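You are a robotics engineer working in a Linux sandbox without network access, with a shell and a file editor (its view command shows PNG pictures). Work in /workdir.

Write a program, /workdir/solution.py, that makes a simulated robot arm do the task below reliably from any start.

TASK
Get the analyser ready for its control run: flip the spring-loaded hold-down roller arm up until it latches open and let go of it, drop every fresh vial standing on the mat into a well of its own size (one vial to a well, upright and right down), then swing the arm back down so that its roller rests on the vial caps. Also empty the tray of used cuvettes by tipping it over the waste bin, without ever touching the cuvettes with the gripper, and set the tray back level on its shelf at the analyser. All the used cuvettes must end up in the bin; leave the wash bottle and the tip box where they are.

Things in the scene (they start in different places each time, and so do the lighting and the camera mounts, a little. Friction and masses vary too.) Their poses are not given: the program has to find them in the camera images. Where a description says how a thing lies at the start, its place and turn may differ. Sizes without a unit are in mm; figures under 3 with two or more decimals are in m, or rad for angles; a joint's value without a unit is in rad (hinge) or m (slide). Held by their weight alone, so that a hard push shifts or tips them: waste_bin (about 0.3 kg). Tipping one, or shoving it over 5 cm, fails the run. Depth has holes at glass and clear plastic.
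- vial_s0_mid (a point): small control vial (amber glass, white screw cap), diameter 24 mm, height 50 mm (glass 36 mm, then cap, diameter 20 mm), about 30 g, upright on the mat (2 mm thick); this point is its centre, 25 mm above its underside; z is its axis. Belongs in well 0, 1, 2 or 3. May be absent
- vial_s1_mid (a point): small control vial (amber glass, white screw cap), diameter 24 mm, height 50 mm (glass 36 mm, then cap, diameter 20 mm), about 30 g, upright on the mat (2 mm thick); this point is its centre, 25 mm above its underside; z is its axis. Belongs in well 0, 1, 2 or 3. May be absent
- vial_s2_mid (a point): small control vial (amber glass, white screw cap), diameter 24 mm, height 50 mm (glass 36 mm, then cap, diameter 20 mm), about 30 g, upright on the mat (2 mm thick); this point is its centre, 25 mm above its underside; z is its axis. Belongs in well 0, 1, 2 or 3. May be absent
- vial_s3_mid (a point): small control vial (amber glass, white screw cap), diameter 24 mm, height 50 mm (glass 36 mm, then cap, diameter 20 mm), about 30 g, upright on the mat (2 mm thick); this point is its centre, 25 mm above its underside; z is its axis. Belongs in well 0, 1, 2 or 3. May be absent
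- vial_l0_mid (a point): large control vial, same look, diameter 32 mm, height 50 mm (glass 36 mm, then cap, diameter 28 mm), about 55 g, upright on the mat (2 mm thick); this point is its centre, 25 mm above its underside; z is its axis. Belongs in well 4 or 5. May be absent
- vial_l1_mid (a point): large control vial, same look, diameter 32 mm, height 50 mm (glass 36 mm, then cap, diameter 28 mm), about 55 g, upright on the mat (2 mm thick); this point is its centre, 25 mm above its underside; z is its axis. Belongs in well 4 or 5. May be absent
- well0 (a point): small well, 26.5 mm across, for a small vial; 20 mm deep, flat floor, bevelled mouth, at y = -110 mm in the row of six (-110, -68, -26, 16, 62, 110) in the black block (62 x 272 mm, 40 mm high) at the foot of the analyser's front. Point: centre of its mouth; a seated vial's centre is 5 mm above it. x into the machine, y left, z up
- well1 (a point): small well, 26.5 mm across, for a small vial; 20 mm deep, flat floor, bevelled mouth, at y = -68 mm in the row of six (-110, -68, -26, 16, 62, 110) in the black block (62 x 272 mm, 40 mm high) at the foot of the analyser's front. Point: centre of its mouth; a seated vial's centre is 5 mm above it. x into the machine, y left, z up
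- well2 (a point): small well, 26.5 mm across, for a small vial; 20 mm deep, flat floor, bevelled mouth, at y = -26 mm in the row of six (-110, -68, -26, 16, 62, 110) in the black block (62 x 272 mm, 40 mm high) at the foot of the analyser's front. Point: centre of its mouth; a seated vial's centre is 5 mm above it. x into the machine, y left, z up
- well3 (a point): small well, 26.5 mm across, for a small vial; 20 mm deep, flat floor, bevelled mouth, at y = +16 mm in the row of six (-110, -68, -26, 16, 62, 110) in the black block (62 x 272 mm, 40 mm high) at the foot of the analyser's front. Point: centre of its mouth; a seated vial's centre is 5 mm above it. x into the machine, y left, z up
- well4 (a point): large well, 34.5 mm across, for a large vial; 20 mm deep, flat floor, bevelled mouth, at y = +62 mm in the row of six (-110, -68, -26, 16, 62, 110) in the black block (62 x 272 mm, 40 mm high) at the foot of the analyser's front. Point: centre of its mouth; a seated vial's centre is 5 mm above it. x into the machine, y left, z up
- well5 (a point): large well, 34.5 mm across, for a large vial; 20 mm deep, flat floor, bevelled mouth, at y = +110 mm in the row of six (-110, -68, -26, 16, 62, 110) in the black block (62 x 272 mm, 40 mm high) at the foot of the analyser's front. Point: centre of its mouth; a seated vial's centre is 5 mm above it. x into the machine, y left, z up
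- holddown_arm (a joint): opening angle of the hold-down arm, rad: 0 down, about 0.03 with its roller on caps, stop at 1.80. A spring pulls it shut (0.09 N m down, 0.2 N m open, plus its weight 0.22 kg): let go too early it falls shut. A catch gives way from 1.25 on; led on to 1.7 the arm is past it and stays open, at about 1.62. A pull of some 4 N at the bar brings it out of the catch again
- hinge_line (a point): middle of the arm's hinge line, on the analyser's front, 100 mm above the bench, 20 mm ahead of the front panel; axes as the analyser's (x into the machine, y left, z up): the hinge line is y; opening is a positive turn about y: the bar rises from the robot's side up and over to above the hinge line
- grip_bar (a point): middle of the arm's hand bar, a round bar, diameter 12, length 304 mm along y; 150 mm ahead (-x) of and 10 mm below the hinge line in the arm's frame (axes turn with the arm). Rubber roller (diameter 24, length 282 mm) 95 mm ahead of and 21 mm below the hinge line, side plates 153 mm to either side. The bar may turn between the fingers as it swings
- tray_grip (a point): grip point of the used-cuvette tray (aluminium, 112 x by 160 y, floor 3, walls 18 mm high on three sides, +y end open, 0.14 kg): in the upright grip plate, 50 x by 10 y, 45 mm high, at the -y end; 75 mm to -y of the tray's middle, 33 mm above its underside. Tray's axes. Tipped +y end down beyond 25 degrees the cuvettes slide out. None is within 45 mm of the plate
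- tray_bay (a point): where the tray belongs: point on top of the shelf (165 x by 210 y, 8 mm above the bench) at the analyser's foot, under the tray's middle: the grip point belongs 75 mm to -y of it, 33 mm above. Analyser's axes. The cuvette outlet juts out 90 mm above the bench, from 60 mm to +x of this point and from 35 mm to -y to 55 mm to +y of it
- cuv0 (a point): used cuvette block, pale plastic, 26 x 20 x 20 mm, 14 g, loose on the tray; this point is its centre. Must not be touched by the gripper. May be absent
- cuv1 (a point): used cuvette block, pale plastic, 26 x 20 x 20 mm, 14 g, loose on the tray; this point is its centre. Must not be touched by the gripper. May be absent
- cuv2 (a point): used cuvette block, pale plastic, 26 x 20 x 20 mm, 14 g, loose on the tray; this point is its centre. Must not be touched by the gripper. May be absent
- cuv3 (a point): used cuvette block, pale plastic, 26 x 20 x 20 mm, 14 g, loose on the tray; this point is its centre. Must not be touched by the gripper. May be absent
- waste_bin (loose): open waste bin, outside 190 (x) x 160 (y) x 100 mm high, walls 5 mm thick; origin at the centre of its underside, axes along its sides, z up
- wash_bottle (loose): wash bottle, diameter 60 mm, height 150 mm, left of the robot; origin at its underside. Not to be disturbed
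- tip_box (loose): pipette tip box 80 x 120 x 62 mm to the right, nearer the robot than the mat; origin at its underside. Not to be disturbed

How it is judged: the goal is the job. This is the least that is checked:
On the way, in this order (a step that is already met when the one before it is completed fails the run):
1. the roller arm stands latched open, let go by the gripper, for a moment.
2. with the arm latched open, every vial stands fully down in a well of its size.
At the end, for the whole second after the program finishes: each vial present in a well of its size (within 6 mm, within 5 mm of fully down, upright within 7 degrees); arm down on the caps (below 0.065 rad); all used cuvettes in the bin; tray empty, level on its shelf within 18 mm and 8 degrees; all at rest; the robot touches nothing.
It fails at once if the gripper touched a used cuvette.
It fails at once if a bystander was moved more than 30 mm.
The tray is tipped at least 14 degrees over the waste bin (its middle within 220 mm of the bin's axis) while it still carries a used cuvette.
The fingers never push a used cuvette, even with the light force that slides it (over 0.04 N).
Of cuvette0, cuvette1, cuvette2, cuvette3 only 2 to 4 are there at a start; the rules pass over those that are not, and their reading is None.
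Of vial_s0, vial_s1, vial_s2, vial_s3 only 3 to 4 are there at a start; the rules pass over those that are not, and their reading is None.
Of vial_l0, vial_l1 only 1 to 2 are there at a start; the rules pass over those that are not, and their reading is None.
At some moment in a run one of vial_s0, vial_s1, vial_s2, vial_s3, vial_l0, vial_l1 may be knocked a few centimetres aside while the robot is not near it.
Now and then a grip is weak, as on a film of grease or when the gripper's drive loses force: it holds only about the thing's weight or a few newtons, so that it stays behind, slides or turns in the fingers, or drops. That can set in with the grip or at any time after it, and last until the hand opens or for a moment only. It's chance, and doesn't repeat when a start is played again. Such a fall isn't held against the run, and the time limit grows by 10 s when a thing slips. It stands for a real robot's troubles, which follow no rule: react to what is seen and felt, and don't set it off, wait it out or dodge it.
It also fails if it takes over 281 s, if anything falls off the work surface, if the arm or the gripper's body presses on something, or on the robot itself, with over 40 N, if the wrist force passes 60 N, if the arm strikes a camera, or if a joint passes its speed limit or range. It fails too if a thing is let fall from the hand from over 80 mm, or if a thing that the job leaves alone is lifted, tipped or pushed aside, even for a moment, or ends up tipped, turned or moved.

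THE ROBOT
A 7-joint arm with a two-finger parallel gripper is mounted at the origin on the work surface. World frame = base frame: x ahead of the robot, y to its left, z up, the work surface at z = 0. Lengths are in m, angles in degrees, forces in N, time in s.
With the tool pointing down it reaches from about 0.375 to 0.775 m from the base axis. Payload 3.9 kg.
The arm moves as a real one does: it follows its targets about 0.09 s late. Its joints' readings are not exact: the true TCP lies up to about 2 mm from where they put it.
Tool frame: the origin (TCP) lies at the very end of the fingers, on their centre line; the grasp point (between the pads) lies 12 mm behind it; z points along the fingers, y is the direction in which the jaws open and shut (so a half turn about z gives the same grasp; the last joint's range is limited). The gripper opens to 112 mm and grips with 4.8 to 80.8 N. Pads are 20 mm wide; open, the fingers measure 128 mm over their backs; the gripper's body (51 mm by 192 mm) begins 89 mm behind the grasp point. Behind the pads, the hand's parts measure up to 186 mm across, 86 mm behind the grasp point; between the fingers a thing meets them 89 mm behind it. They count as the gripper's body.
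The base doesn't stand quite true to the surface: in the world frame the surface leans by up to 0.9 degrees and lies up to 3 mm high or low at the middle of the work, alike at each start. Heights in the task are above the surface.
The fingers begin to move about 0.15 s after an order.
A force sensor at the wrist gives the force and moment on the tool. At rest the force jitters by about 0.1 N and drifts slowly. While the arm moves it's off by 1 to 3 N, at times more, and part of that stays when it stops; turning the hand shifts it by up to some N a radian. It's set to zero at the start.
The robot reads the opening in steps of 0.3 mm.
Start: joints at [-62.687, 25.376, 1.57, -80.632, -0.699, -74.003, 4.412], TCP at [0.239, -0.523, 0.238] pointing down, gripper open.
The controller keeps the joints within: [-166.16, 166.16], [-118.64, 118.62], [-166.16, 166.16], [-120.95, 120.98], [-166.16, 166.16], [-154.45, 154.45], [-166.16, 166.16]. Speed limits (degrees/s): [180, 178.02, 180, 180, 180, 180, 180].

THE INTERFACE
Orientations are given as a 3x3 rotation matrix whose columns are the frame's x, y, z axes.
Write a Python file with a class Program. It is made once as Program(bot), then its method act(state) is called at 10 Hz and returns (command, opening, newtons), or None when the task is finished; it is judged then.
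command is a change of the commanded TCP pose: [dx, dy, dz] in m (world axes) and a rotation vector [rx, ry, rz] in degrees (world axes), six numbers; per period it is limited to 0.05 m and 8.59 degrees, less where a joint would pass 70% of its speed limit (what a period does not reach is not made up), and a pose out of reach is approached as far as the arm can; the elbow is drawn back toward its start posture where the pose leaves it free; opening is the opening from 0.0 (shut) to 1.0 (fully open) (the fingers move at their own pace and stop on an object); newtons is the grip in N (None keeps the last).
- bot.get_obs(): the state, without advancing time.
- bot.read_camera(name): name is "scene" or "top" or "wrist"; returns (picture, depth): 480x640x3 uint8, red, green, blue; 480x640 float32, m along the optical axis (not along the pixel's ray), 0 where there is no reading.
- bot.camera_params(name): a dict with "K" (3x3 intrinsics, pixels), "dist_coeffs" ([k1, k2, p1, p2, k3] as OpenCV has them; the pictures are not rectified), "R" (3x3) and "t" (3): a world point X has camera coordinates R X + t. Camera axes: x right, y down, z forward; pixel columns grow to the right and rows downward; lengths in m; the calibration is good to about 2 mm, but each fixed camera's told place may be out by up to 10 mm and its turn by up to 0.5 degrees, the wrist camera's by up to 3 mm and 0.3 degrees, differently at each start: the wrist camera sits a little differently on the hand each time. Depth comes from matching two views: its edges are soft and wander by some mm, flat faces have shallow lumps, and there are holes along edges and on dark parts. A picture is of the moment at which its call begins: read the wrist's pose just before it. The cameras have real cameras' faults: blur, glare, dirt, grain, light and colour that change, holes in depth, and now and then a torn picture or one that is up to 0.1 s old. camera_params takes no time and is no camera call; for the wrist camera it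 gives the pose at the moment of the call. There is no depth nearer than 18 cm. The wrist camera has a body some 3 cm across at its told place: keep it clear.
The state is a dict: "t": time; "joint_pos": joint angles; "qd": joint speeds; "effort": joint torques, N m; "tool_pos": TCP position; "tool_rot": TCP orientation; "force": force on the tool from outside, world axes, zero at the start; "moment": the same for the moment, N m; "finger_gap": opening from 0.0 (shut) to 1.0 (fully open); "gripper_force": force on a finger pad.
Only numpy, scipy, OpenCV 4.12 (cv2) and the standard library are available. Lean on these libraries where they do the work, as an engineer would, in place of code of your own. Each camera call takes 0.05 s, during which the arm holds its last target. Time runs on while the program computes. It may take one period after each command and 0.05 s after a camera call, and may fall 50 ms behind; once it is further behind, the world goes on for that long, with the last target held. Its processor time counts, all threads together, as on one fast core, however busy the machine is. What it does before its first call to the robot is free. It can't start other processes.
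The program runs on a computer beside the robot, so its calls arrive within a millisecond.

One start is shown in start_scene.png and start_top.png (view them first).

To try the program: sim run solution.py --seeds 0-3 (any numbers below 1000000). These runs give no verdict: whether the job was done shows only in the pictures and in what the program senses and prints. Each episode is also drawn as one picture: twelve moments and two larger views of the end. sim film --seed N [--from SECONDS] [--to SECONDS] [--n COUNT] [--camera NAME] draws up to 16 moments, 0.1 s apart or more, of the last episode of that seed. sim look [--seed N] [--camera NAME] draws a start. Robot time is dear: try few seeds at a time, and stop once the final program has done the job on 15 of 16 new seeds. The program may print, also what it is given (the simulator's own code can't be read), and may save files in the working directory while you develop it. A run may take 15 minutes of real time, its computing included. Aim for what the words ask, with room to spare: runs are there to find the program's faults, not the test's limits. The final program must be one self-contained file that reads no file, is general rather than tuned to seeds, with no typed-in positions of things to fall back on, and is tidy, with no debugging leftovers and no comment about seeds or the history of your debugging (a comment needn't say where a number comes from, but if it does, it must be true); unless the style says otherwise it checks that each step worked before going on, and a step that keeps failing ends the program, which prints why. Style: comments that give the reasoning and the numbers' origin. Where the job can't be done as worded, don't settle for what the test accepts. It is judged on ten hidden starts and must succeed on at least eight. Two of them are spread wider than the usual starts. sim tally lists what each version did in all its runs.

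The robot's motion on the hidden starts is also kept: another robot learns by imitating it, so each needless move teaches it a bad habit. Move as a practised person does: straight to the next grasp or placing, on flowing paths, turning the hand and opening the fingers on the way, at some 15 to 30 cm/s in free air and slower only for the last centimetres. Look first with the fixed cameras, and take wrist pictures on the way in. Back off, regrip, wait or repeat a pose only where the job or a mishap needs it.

```bash
cd /workdir; ls -la; sim --help; nproc; python3 -c "import sys;print(sys.version)"; pip list 2>/dev/null
```

View /workdir/start_scene.png

View /workdir/start_top.png

```text
total 904
drwxr-xr-x  3 agent agent   4096 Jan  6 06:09 .
drwxr-xr-x 23 root  root    4096 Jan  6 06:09 ..
drwxr-xr-x  2 agent agent   4096 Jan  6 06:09 pics
-rw-r--r--  1 agent agent 475057 Jan  1  1970 start_scene.png
-rw-r--r--  1 agent agent 435217 Jan  1  1970 start_top.png
usage: sim [-h] {run,look,film,tally} ...

positional arguments:
  {run,look,film,tally}

options:
  -h, --help            show this help message and exit
4
3.13.15 (main, Aug  5 2026, 12:25:43) [GCC 15.3.0]
```

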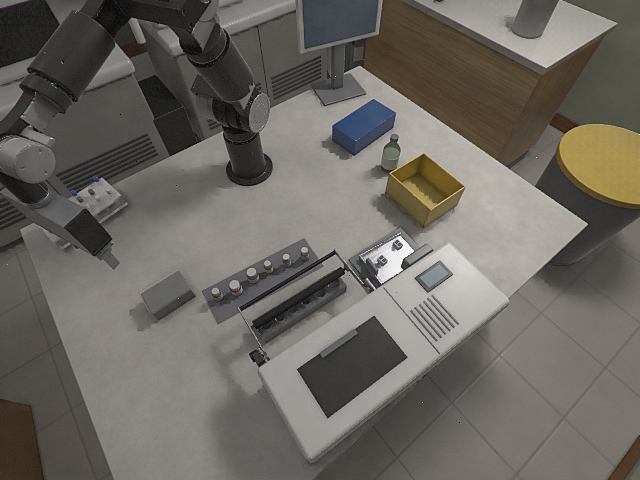

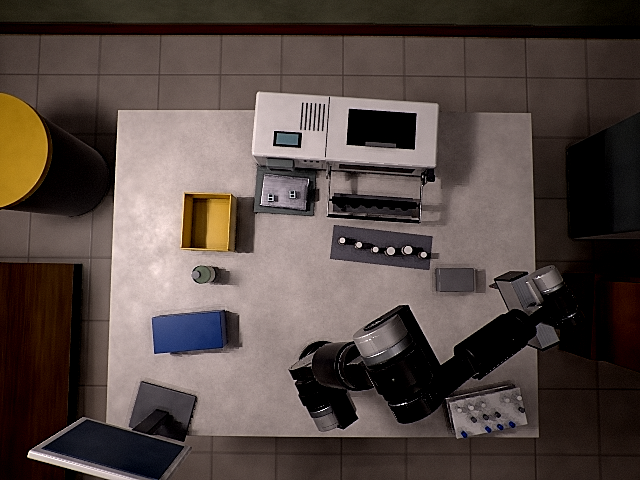

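```bash
cd /workdir; for c in run look film tally; do sim $c --help; done; ls pics; python3 -c "import cv2,scipy,numpy;print(cv2.__version__,scipy.__version__,numpy.__version__)"; python3 -c "import matplotlib"
```

```text
usage: sim run [-h] [--seeds SEEDS] [--film] program

positional arguments:
  program

options:
  -h, --help     show this help message and exit
  --seeds SEEDS
  --film
usage: sim look [-h] [--seed SEED] [--camera CAMERA]

options:
  -h, --help       show this help message and exit
  --seed SEED
  --camera CAMERA
usage: sim film [-h] [--seed SEED] [--from START] [--to STOP] [--n N]
                [--camera CAMERA]

options:
  -h, --help       show this help message and exit
  --seed SEED
  --from START
  --to STOP
  --n N
  --camera CAMERA
usage: sim tally [-h] [program]

positional arguments:
  program

options:
  -h, --help  show this help message and exit
4.12.0 1.16.1 2.3.5
Traceback (most recent call last):
  File "<string>", line 1, in <module>
    import matplotlib
ModuleNotFoundError: No module named 'matplotlib'
```

```bash
cd /workdir; mkdir -p d; cat > cap.py <<'E'
import numpy as np, pickle, time, os
class Program:
    def __init__(s,bot): s.bot=bot
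    def act(s,st):
        b=s.bot; out={'st':st}
        for n in ('top','scene','wrist'):
            out[n]=[b.read_camera(n) for _ in range(3)]
            out[n+'_p']=b.camera_params(n)
        i=len([f for f in os.listdir('d') if f.startswith('cap')])
        fn='d/cap_%d.pkl'%time.time_ns()
        pickle.dump(out,open(fn,'wb'))
        print(fn); print(st)
        for n in ('top','scene','wrist'): print(n,out[n+'_p'])
        return None
E
time sim run cap.py --seeds 0-7; ls d pics
```

```text
seed 0: ran (1.75 s)
  peaks (forces smoothed over 0.04 s; joint_speed as a share of its limit): {'wrist_N': 0.02, 'joint_speed': 0.0}
  printed:
    d/cap_1799215825227557825.pkl
    {'t': 0.0, 'joint_pos': array([-62.68683363,  25.41194213,   1.57554256, -80.67394417,
            -0.69302138, -74.00388834,   4.41221191]), 'qd': array([-0.06567507, -0.02044324, -0.05412515, -0.02976042,  0.02252978,
            0.12227938,  0.00652825]), 'effort': array([-3.60162115e-01, -3.27252427e+01, -1.61424265e+00,  1.30211582e+01,
           -7.54509366e-01,  4.99712256e-03,  3.77485163e-03]), 'tool_pos': array([ 0.23846167, -0.52281651,  0.2378313 ]), 'tool_rot': array([[ 4.14947745e-01, -9.09845094e-01, -5.22825208e-04],
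           [-9.09844153e-01, -4.14948068e-01,  1.31093122e-03],
           [-1.40968965e-03, -6.82784946e-05, -9.99999004e-01]]), 'force': array([0., 0., 0.]), 'moment': array([-0.0034691 , -0.00224394, -0.00521807]), 'gripper_force': 0.0, 'finger_gap': 1.0009723461195361}
    top {'K': array([[432.11333333,   0.        , 324.15333333],
           [  0.        , 431.56666667, 239.78666667],
           [  0.        ,   0.        ,   1.        ]]), 'dist_coeffs': array([-0.0562 ,  0.06441,  0.0006 ,  0.00081, -0.02084]), 'R': array([[-0.01017731, -0.99992988, -0.00605463],
           [-0.99673594,  0.01062938, -0.08002799],
           [ 0.08008673,  0.0052204 , -0.99677423]]), 't': array([-0.00685159,  0.44338693,  1.46052613])}
    scene {'K': array([[366.73,   0.  , 320.78],
           [  0.  , 366.79, 231.74],
           [  0.  ,   0.  ,   1.  ]]), 'dist_coeffs': array([-3.283e-02,  3.659e-02, -2.300e-04,  3.000e-05, -1.260e-02]), 'R': array([[ 0.60142526,  0.79881347,  0.0135905 ],
           [ 0.67478544, -0.4987905 , -0.54394176],
           [-0.42772919,  0.33631099, -0.83901291]]), 't': array([-0.25713807, -0.23808065,  1.35938464])}
    wrist {'K': array([[422.13333333,   0.        , 316.56666667],
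           [  0.        , 422.13333333, 239.63333333],
           [  0.        ,   0.        ,   1.        ]]), 'dist_coeffs': array([0.043, 0.   , 0.   , 0.   , 0.   ]), 'R': array([[-9.09608740e-01, -4.15465303e-01, -7.22598253e-04],
           [-4.01679814e-01,  8.78980174e-01,  2.56996460e-01],
           [-1.06137963e-01,  2.34056479e-01, -9.66412074e-01]]), 't': array([-0.0232422 ,  0.52170795,  0.58145289])}
seed 1: ran (1.75 s)
  peaks (forces smoothed over 0.04 s; joint_speed as a share of its limit): {'wrist_N': 0.02, 'joint_speed': 0.0}
  printed:
    d/cap_1799215821614436307.pkl
    {'t': 0.0, 'joint_pos': array([-62.68655794,  25.41219479,   1.57515809, -80.67421859,
            -0.6929435 , -74.00315914,   4.411667  ]), 'qd': array([-0.05618353,  0.00366187,  0.0697104 ,  0.02639106,  0.03067738,
            0.07301089,  0.02512391]), 'effort': array([-3.59598133e-01, -3.27210461e+01, -1.61222521e+00,  1.30261538e+01,
           -7.50771119e-01,  6.60889777e-03,  3.70914470e-03]), 'tool_pos': array([ 0.23846214, -0.52281804,  0.23782722]), 'tool_rot': array([[ 4.14954968e-01, -9.09841800e-01, -5.22408235e-04],
           [-9.09840863e-01, -4.14955292e-01,  1.30722085e-03],
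           [-1.40614023e-03, -6.71294248e-05, -9.99999009e-01]]), 'force': array([0., 0., 0.]), 'moment': array([ 0.00514925, -0.01178124,  0.0034856 ]), 'gripper_force': 0.0, 'finger_gap': 1.0009723461195361}
    top {'K': array([[432.11333333,   0.        , 324.15333333],
           [  0.        , 431.56666667, 239.78666667],
           [  0.        ,   0.        ,   1.        ]]), 'dist_coeffs': array([-0.0562 ,  0.06441,  0.0006 ,  0.00081, -0.02084]), 'R': array([[-0.01992676, -0.99971664, -0.01302199],
           [-0.99590065,  0.02099674, -0.08798317],
           [ 0.08823165,  0.01121539, -0.99603684]]), 't': array([0.01844511, 0.43398806, 1.47647171])}
    scene {'K': array([[366.73,   0.  , 320.78],
           [  0.  , 366.79, 231.74],
           [  0.  ,   0.  ,   1.  ]]), 'dist_coeffs': array([-3.283e-02,  3.659e-02, -2.300e-04,  3.000e-05, -1.260e-02]), 'R': array([[ 0.62504797,  0.78035963,  0.0188118 ],
           [ 0.64868798, -0.50587564, -0.56858925],
           [-0.43418767,  0.36759855, -0.82240646]]), 't': array([-0.27713361, -0.22959941,  1.33457002])}
    wrist {'K': array([[422.13333333,   0.        , 316.56666667],
           [  0.        , 422.13333333, 239.63333333],
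           [  0.        ,   0.        ,   1.        ]]), 'dist_coeffs': array([0.043, 0.   , 0.   , 0.   , 0.   ]), 'R': array([[-9.09608740e-01, -4.15465303e-01, -7.22598253e-04],
           [-4.01679814e-01,  8.78980174e-01,  2.56996460e-01],
           [-1.06137963e-01,  2.34056479e-01, -9.66412074e-01]]), 't': array([-0.02324002,  0.52170761,  0.58145513])}
seed 2: ran (1.75 s)
  peaks (forces smoothed over 0.04 s; joint_speed as a share of its limit): {'wrist_N': 0.02, 'joint_speed': 0.0}
  printed:
    d/cap_1799215821494299390.pkl
    {'t': 0.0, 'joint_pos': array([-62.68618687,  25.41220422,   1.5753354 , -80.67396988,
            -0.69324344, -74.00293796,   4.41185072]), 'qd': array([ 0.03969399,  0.0295592 ,  0.03852806, -0.07708005,  0.02266475,
            0.03989206,  0.00505996]), 'effort': array([-3.60237823e-01, -3.27248981e+01, -1.61849731e+00,  1.30211125e+01,
           -7.53359672e-01,  5.28193749e-03, -7.64397595e-04]), 'tool_pos': array([ 0.23846721, -0.52281984,  0.23782883]), 'tool_rot': array([[ 4.14961759e-01, -9.09838703e-01, -5.21766140e-04],
           [-9.09837779e-01, -4.14962082e-01,  1.29835312e-03],
           [-1.39780509e-03, -6.40443499e-05, -9.99999021e-01]]), 'force': array([0., 0., 0.]), 'moment': array([ 0.00129682,  0.00676559, -0.0036848 ]), 'gripper_force': 0.0, 'finger_gap': 1.0009723461195361}
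    top {'K': array([[432.11333333,   0.        , 324.15333333],
           [  0.        , 431.56666667, 239.78666667],
           [  0.        ,   0.        ,   1.        ]]), 'dist_coeffs': array([-0.0562 ,  0.06441,  0.0006 ,  0.00081, -0.02084]), 'R': array([[ 0.01382446, -0.99981865,  0.01309783],
           [-0.99610567, -0.01491149, -0.0868973 ],
           [ 0.08707684, -0.01184551, -0.99613117]]), 't': array([-0.01654112,  0.44804306,  1.48564492])}
    scene {'K': array([[366.73,   0.  , 320.78],
           [  0.  , 366.79, 231.74],
           [  0.  ,   0.  ,   1.  ]]), 'dist_coeffs': array([-3.283e-02,  3.659e-02, -2.300e-04,  3.000e-05, -1.260e-02]), 'R': array([[ 0.59307996,  0.80514216,  0.00150312],
           [ 0.67729592, -0.4978953 , -0.54163688],
           [-0.43534629,  0.32225203, -0.84061123]]), 't': array([-0.25345129, -0.25965392,  1.35235655])}
    wrist {'K': array([[422.13333333,   0.        , 316.56666667],
           [  0.        , 422.13333333, 239.63333333],
           [  0.        ,   0.        ,   1.        ]]), 'dist_coeffs': array([0.043, 0.   , 0.   , 0.   , 0.   ]), 'R': array([[-9.09608740e-01, -4.15465303e-01, -7.22598253e-04],
           [-4.01679814e-01,  8.78980174e-01,  2.56996460e-01],
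           [-1.06137963e-01,  2.34056479e-01, -9.66412074e-01]]), 't': array([-0.02323977,  0.52170285,  0.5814577 ])}
seed 3: ran (1.75 s)
  peaks (forces smoothed over 0.04 s; joint_speed as a share of its limit): {'wrist_N': 0.02, 'joint_speed': 0.0}
  printed:
    d/cap_1799215823925879639.pkl
    {'t': 0.0, 'joint_pos': array([-62.68645425,  25.41215462,   1.57506005, -80.67400121,
            -0.69257245, -74.0033044 ,   4.41193766]), 'qd': array([ 0.00581315,  0.04236947, -0.01317894, -0.06196753, -0.00878167,
           -0.01575086, -0.00340448]), 'effort': array([-3.55977215e-01, -3.27231060e+01, -1.61630633e+00,  1.30172799e+01,
           -7.53468775e-01,  7.71772950e-03,  4.58498590e-03]), 'tool_pos': array([ 0.23846448, -0.52281753,  0.23782882]), 'tool_rot': array([[ 4.14949247e-01, -9.09844413e-01, -5.16693265e-04],
           [-9.09843475e-01, -4.14949562e-01,  1.30816457e-03],
           [-1.40462787e-03, -7.27119093e-05, -9.99999011e-01]]), 'force': array([0., 0., 0.]), 'moment': array([-0.00342705, -0.00476421, -0.00728531]), 'gripper_force': 0.0, 'finger_gap': 1.0009723461195361}
    top {'K': array([[432.11333333,   0.        , 324.15333333],
           [  0.        , 431.56666667, 239.78666667],
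           [  0.        ,   0.        ,   1.        ]]), 'dist_coeffs': array([-0.0562 ,  0.06441,  0.0006 ,  0.00081, -0.02084]), 'R': array([[ 0.02361924, -0.99966079, -0.01097471],
           [-0.99791115, -0.0229148 , -0.06040069],
           [ 0.06012872,  0.01237841, -0.99811388]]), 't': array([7.82423261e-05, 4.20589442e-01, 1.49651622e+00])}
    scene {'K': array([[366.73,   0.  , 320.78],
           [  0.  , 366.79, 231.74],
           [  0.  ,   0.  ,   1.  ]]), 'dist_coeffs': array([-3.283e-02,  3.659e-02, -2.300e-04,  3.000e-05, -1.260e-02]), 'R': array([[ 0.59730859,  0.80198662,  0.00631742],
           [ 0.67546838, -0.49880157, -0.54308328],
           [-0.43239439,  0.32865553, -0.83965507]]), 't': array([-0.25190553, -0.26367459,  1.35724902])}
    wrist {'K': array([[422.13333333,   0.        , 316.56666667],
           [  0.        , 422.13333333, 239.63333333],
           [  0.        ,   0.        ,   1.        ]]), 'dist_coeffs': array([0.043, 0.   , 0.   , 0.   , 0.   ]), 'R': array([[-9.09608740e-01, -4.15465303e-01, -7.22598253e-04],
           [-4.01679814e-01,  8.78980174e-01,  2.56996460e-01],
           [-1.06137963e-01,  2.34056479e-01, -9.66412074e-01]]), 't': array([-0.02324165,  0.52170693,  0.58145391])}
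seed 4: ran (1.75 s)
  peaks (forces smoothed over 0.04 s; joint_speed as a share of its limit): {'wrist_N': 0.02, 'joint_speed': 0.0}
  printed:
    d/cap_1799215841690072076.pkl
    {'t': 0.0, 'joint_pos': array([-62.68649297,  25.41220639,   1.57525755, -80.67378016,
            -0.69288599, -74.00332319,   4.4113394 ]), 'qd': array([-0.0195341 , -0.02238525, -0.03016828, -0.01445243,  0.01611235,
            0.01074033, -0.00357277]), 'effort': array([-3.58731813e-01, -3.27282944e+01, -1.61783989e+00,  1.30218821e+01,
           -7.55377845e-01,  1.08066307e-02, -1.78101509e-03]), 'tool_pos': array([ 0.23846509, -0.52281952,  0.23782983]), 'tool_rot': array([[ 4.14962300e-01, -9.09838459e-01, -5.18704571e-04],
           [-9.09837527e-01, -4.14962618e-01,  1.30400483e-03],
           [-1.40167675e-03, -6.91759580e-05, -9.99999015e-01]]), 'force': array([0., 0., 0.]), 'moment': array([ 0.01353186, -0.00971915,  0.01453167]), 'gripper_force': 0.0, 'finger_gap': 1.0009723461195361}
    top {'K': array([[432.11333333,   0.        , 324.15333333],
           [  0.        , 431.56666667, 239.78666667],
           [  0.        ,   0.        ,   1.        ]]), 'dist_coeffs': array([-0.0562 ,  0.06441,  0.0006 ,  0.00081, -0.02084]), 'R': array([[ 0.00953819, -0.99976386, -0.01952574],
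           [-0.99582136, -0.00772341, -0.09099541],
           [ 0.09082312,  0.02031208, -0.99565987]]), 't': array([0.00567281, 0.44019386, 1.47684659])}
    scene {'K': array([[366.73,   0.  , 320.78],
           [  0.  , 366.79, 231.74],
           [  0.  ,   0.  ,   1.  ]]), 'dist_coeffs': array([-3.283e-02,  3.659e-02, -2.300e-04,  3.000e-05, -1.260e-02]), 'R': array([[ 0.58901208,  0.80812071,  0.00238382],
           [ 0.6674795 , -0.48483629, -0.56515917],
           [-0.45556107,  0.33447673, -0.82497844]]), 't': array([-0.255664  , -0.2137846 ,  1.35935402])}
    wrist {'K': array([[422.13333333,   0.        , 316.56666667],
           [  0.        , 422.13333333, 239.63333333],
           [  0.        ,   0.        ,   1.        ]]), 'dist_coeffs': array([0.043, 0.   , 0.   , 0.   , 0.   ]), 'R': array([[-9.09608740e-01, -4.15465303e-01, -7.22598253e-04],
           [-4.01679814e-01,  8.78980174e-01,  2.56996460e-01],
           [-1.06137963e-01,  2.34056479e-01, -9.66412074e-01]]), 't': array([-0.02323909,  0.5217088 ,  0.58145544])}
seed 5: ran (1.75 s)
  peaks (forces smoothed over 0.04 s; joint_speed as a share of its limit): {'wrist_N': 0.02, 'joint_speed': 0.0}
  printed:
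    d/cap_1799215841758887246.pkl
    {'t': 0.0, 'joint_pos': array([-62.68643348,  25.41191407,   1.57518587, -80.67442163,
            -0.69283362, -74.0036696 ,   4.4112559 ]), 'qd': array([-0.03260375, -0.05109772,  0.01936801, -0.03077225,  0.01982875,
           -0.0581211 , -0.04120531]), 'effort': array([-3.56981436e-01, -3.27293136e+01, -1.61399367e+00,  1.30153483e+01,
           -7.56135125e-01,  4.23972722e-03,  5.48740662e-03]), 'tool_pos': array([ 0.23846189, -0.52281311,  0.23782862]), 'tool_rot': array([[ 4.14963425e-01, -9.09837942e-01, -5.24378379e-04],
           [-9.09836995e-01, -4.14963750e-01,  1.31475808e-03],
           [-1.41381480e-03, -6.84776655e-05, -9.99998998e-01]]), 'force': array([0., 0., 0.]), 'moment': array([-0.0011436 ,  0.00306105,  0.0049069 ]), 'gripper_force': 0.0, 'finger_gap': 1.0009723461195361}
    top {'K': array([[432.11333333,   0.        , 324.15333333],
           [  0.        , 431.56666667, 239.78666667],
           [  0.        ,   0.        ,   1.        ]]), 'dist_coeffs': array([-0.0562 ,  0.06441,  0.0006 ,  0.00081, -0.02084]), 'R': array([[-0.01897386, -0.99979733,  0.00672956],
           [-0.99684869,  0.01839852, -0.07716339],
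           [ 0.07702394, -0.00817244, -0.99699575]]), 't': array([-7.55126259e-04,  4.29080232e-01,  1.47100891e+00])}
    scene {'K': array([[366.73,   0.  , 320.78],
           [  0.  , 366.79, 231.74],
           [  0.  ,   0.  ,   1.  ]]), 'dist_coeffs': array([-3.283e-02,  3.659e-02, -2.300e-04,  3.000e-05, -1.260e-02]), 'R': array([[ 0.60489818,  0.79608603,  0.0185804 ],
           [ 0.6729693 , -0.49859718, -0.54636359],
           [-0.42568829,  0.34299838, -0.83734198]]), 't': array([-0.26347858, -0.25295128,  1.35195671])}
    wrist {'K': array([[422.13333333,   0.        , 316.56666667],
           [  0.        , 422.13333333, 239.63333333],
           [  0.        ,   0.        ,   1.        ]]), 'dist_coeffs': array([0.043, 0.   , 0.   , 0.   , 0.   ]), 'R': array([[-9.09608740e-01, -4.15465303e-01, -7.22598253e-04],
           [-4.01679814e-01,  8.78980174e-01,  2.56996460e-01],
           [-1.06137963e-01,  2.34056479e-01, -9.66412074e-01]]), 't': array([-0.02324127,  0.52170307,  0.58145616])}
seed 6: ran (1.75 s)
  peaks (forces smoothed over 0.04 s; joint_speed as a share of its limit): {'wrist_N': 0.02, 'joint_speed': 0.0}
  printed:
    d/cap_1799215844740397121.pkl
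    {'t': 0.0, 'joint_pos': array([-62.68685839,  25.41186879,   1.57517591, -80.67411948,
            -0.69333506, -74.00298555,   4.4117329 ]), 'qd': array([ 0.00351141, -0.02746649, -0.02108266, -0.00965138,  0.00442912,
            0.00677476,  0.00257407]), 'effort': array([-3.55172921e-01, -3.27212636e+01, -1.61406356e+00,  1.30219111e+01,
           -7.57989481e-01,  7.43304111e-03,  7.79184407e-04]), 'tool_pos': array([ 0.23845857, -0.52282226,  0.23783142]), 'tool_rot': array([[ 4.14951108e-01, -9.09843560e-01, -5.23125046e-04],
           [-9.09842641e-01, -4.14951434e-01,  1.29488339e-03],
           [-1.39521280e-03, -6.13518230e-05, -9.99999025e-01]]), 'force': array([0., 0., 0.]), 'moment': array([0.00595326, 0.00216646, 0.00276116]), 'gripper_force': 0.0, 'finger_gap': 1.0009723461195361}
    top {'K': array([[432.11333333,   0.        , 324.15333333],
           [  0.        , 431.56666667, 239.78666667],
           [  0.        ,   0.        ,   1.        ]]), 'dist_coeffs': array([-0.0562 ,  0.06441,  0.0006 ,  0.00081, -0.02084]), 'R': array([[ 0.01427772, -0.99989631, -0.0018738 ],
           [-0.99751939, -0.01411454, -0.06896264],
           [ 0.06892904,  0.00285378, -0.99761748]]), 't': array([-0.02369296,  0.44240659,  1.47805793])}
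    scene {'K': array([[366.73,   0.  , 320.78],
           [  0.  , 366.79, 231.74],
           [  0.  ,   0.  ,   1.  ]]), 'dist_coeffs': array([-3.283e-02,  3.659e-02, -2.300e-04,  3.000e-05, -1.260e-02]), 'R': array([[ 0.61411575,  0.78907556,  0.01488616],
           [ 0.66417919, -0.50654014, -0.54980277],
           [-0.42629549,  0.34752962, -0.83516185]]), 't': array([-0.27308738, -0.23288031,  1.35361041])}
    wrist {'K': array([[422.13333333,   0.        , 316.56666667],
           [  0.        , 422.13333333, 239.63333333],
           [  0.        ,   0.        ,   1.        ]]), 'dist_coeffs': array([0.043, 0.   , 0.   , 0.   , 0.   ]), 'R': array([[-9.09608740e-01, -4.15465303e-01, -7.22598253e-04],
           [-4.01679814e-01,  8.78980174e-01,  2.56996460e-01],
           [-1.06137963e-01,  2.34056479e-01, -9.66412074e-01]]), 't': array([-0.02324046,  0.52170782,  0.58145461])}
seed 7: ran (1.75 s)
  peaks (forces smoothed over 0.04 s; joint_speed as a share of its limit): {'wrist_N': 0.02, 'joint_speed': 0.0}
  printed:
    d/cap_1799215845973084087.pkl
    {'t': 0.0, 'joint_pos': array([-62.68675737,  25.4122158 ,   1.57511717, -80.6745275 ,
            -0.69288377, -74.00358032,   4.41171841]), 'qd': array([ 0.0021707 ,  0.0121358 ,  0.05289567, -0.06695937,  0.01513675,
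            0.04913554, -0.02787914]), 'effort': array([-3.51551179e-01, -3.27278080e+01, -1.62104309e+00,  1.30257945e+01,
           -7.55686400e-01,  4.85386800e-04,  4.08329033e-03]), 'tool_pos': array([ 0.23845783, -0.52281435,  0.237825  ]), 'tool_rot': array([[ 4.14950187e-01, -9.09843978e-01, -5.28114068e-04],
           [-9.09843024e-01, -4.14950517e-01,  1.31905385e-03],
           [-1.41927441e-03, -6.68407398e-05, -9.99998991e-01]]), 'force': array([0., 0., 0.]), 'moment': array([-0.00726699,  0.00486659,  0.01318391]), 'gripper_force': 0.0, 'finger_gap': 1.0009723461195361}
    top {'K': array([[432.11333333,   0.        , 324.15333333],
           [  0.        , 431.56666667, 239.78666667],
           [  0.        ,   0.        ,   1.        ]]), 'dist_coeffs': array([-0.0562 ,  0.06441,  0.0006 ,  0.00081, -0.02084]), 'R': array([[ 0.03178488, -0.99934047, -0.01755965],
           [-0.99501228, -0.02997545, -0.09514218],
           [ 0.09455307,  0.02049615, -0.99530881]]), 't': array([-0.00189972,  0.43830973,  1.4591586 ])}
    scene {'K': array([[366.73,   0.  , 320.78],
           [  0.  , 366.79, 231.74],
           [  0.  ,   0.  ,   1.  ]]), 'dist_coeffs': array([-3.283e-02,  3.659e-02, -2.300e-04,  3.000e-05, -1.260e-02]), 'R': array([[ 0.63916146,  0.76904809, -0.00613664],
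           [ 0.63899927, -0.53548333, -0.5522115 ],
           [-0.42796326,  0.349031  , -0.83368148]]), 't': array([-0.26765434, -0.23735259,  1.32609788])}
    wrist {'K': array([[422.13333333,   0.        , 316.56666667],
           [  0.        , 422.13333333, 239.63333333],
           [  0.        ,   0.        ,   1.        ]]), 'dist_coeffs': array([0.043, 0.   , 0.   , 0.   , 0.   ]), 'R': array([[-9.09608740e-01, -4.15465303e-01, -7.22598253e-04],
           [-4.01679814e-01,  8.78980174e-01,  2.56996460e-01],
           [-1.06137963e-01,  2.34056479e-01, -9.66412074e-01]]), 't': array([-0.02323749,  0.5217099 ,  0.58145644])}
8 run
d:
cap_1799215821494299390.pkl
cap_1799215821614436307.pkl
cap_1799215823925879639.pkl
cap_1799215825227557825.pkl
cap_1799215841690072076.pkl
cap_1799215841758887246.pkl
cap_1799215844740397121.pkl
cap_1799215845973084087.pkl

pics:

real	0m43.151s
user	0m0.058s
sys	0m0.016s
```

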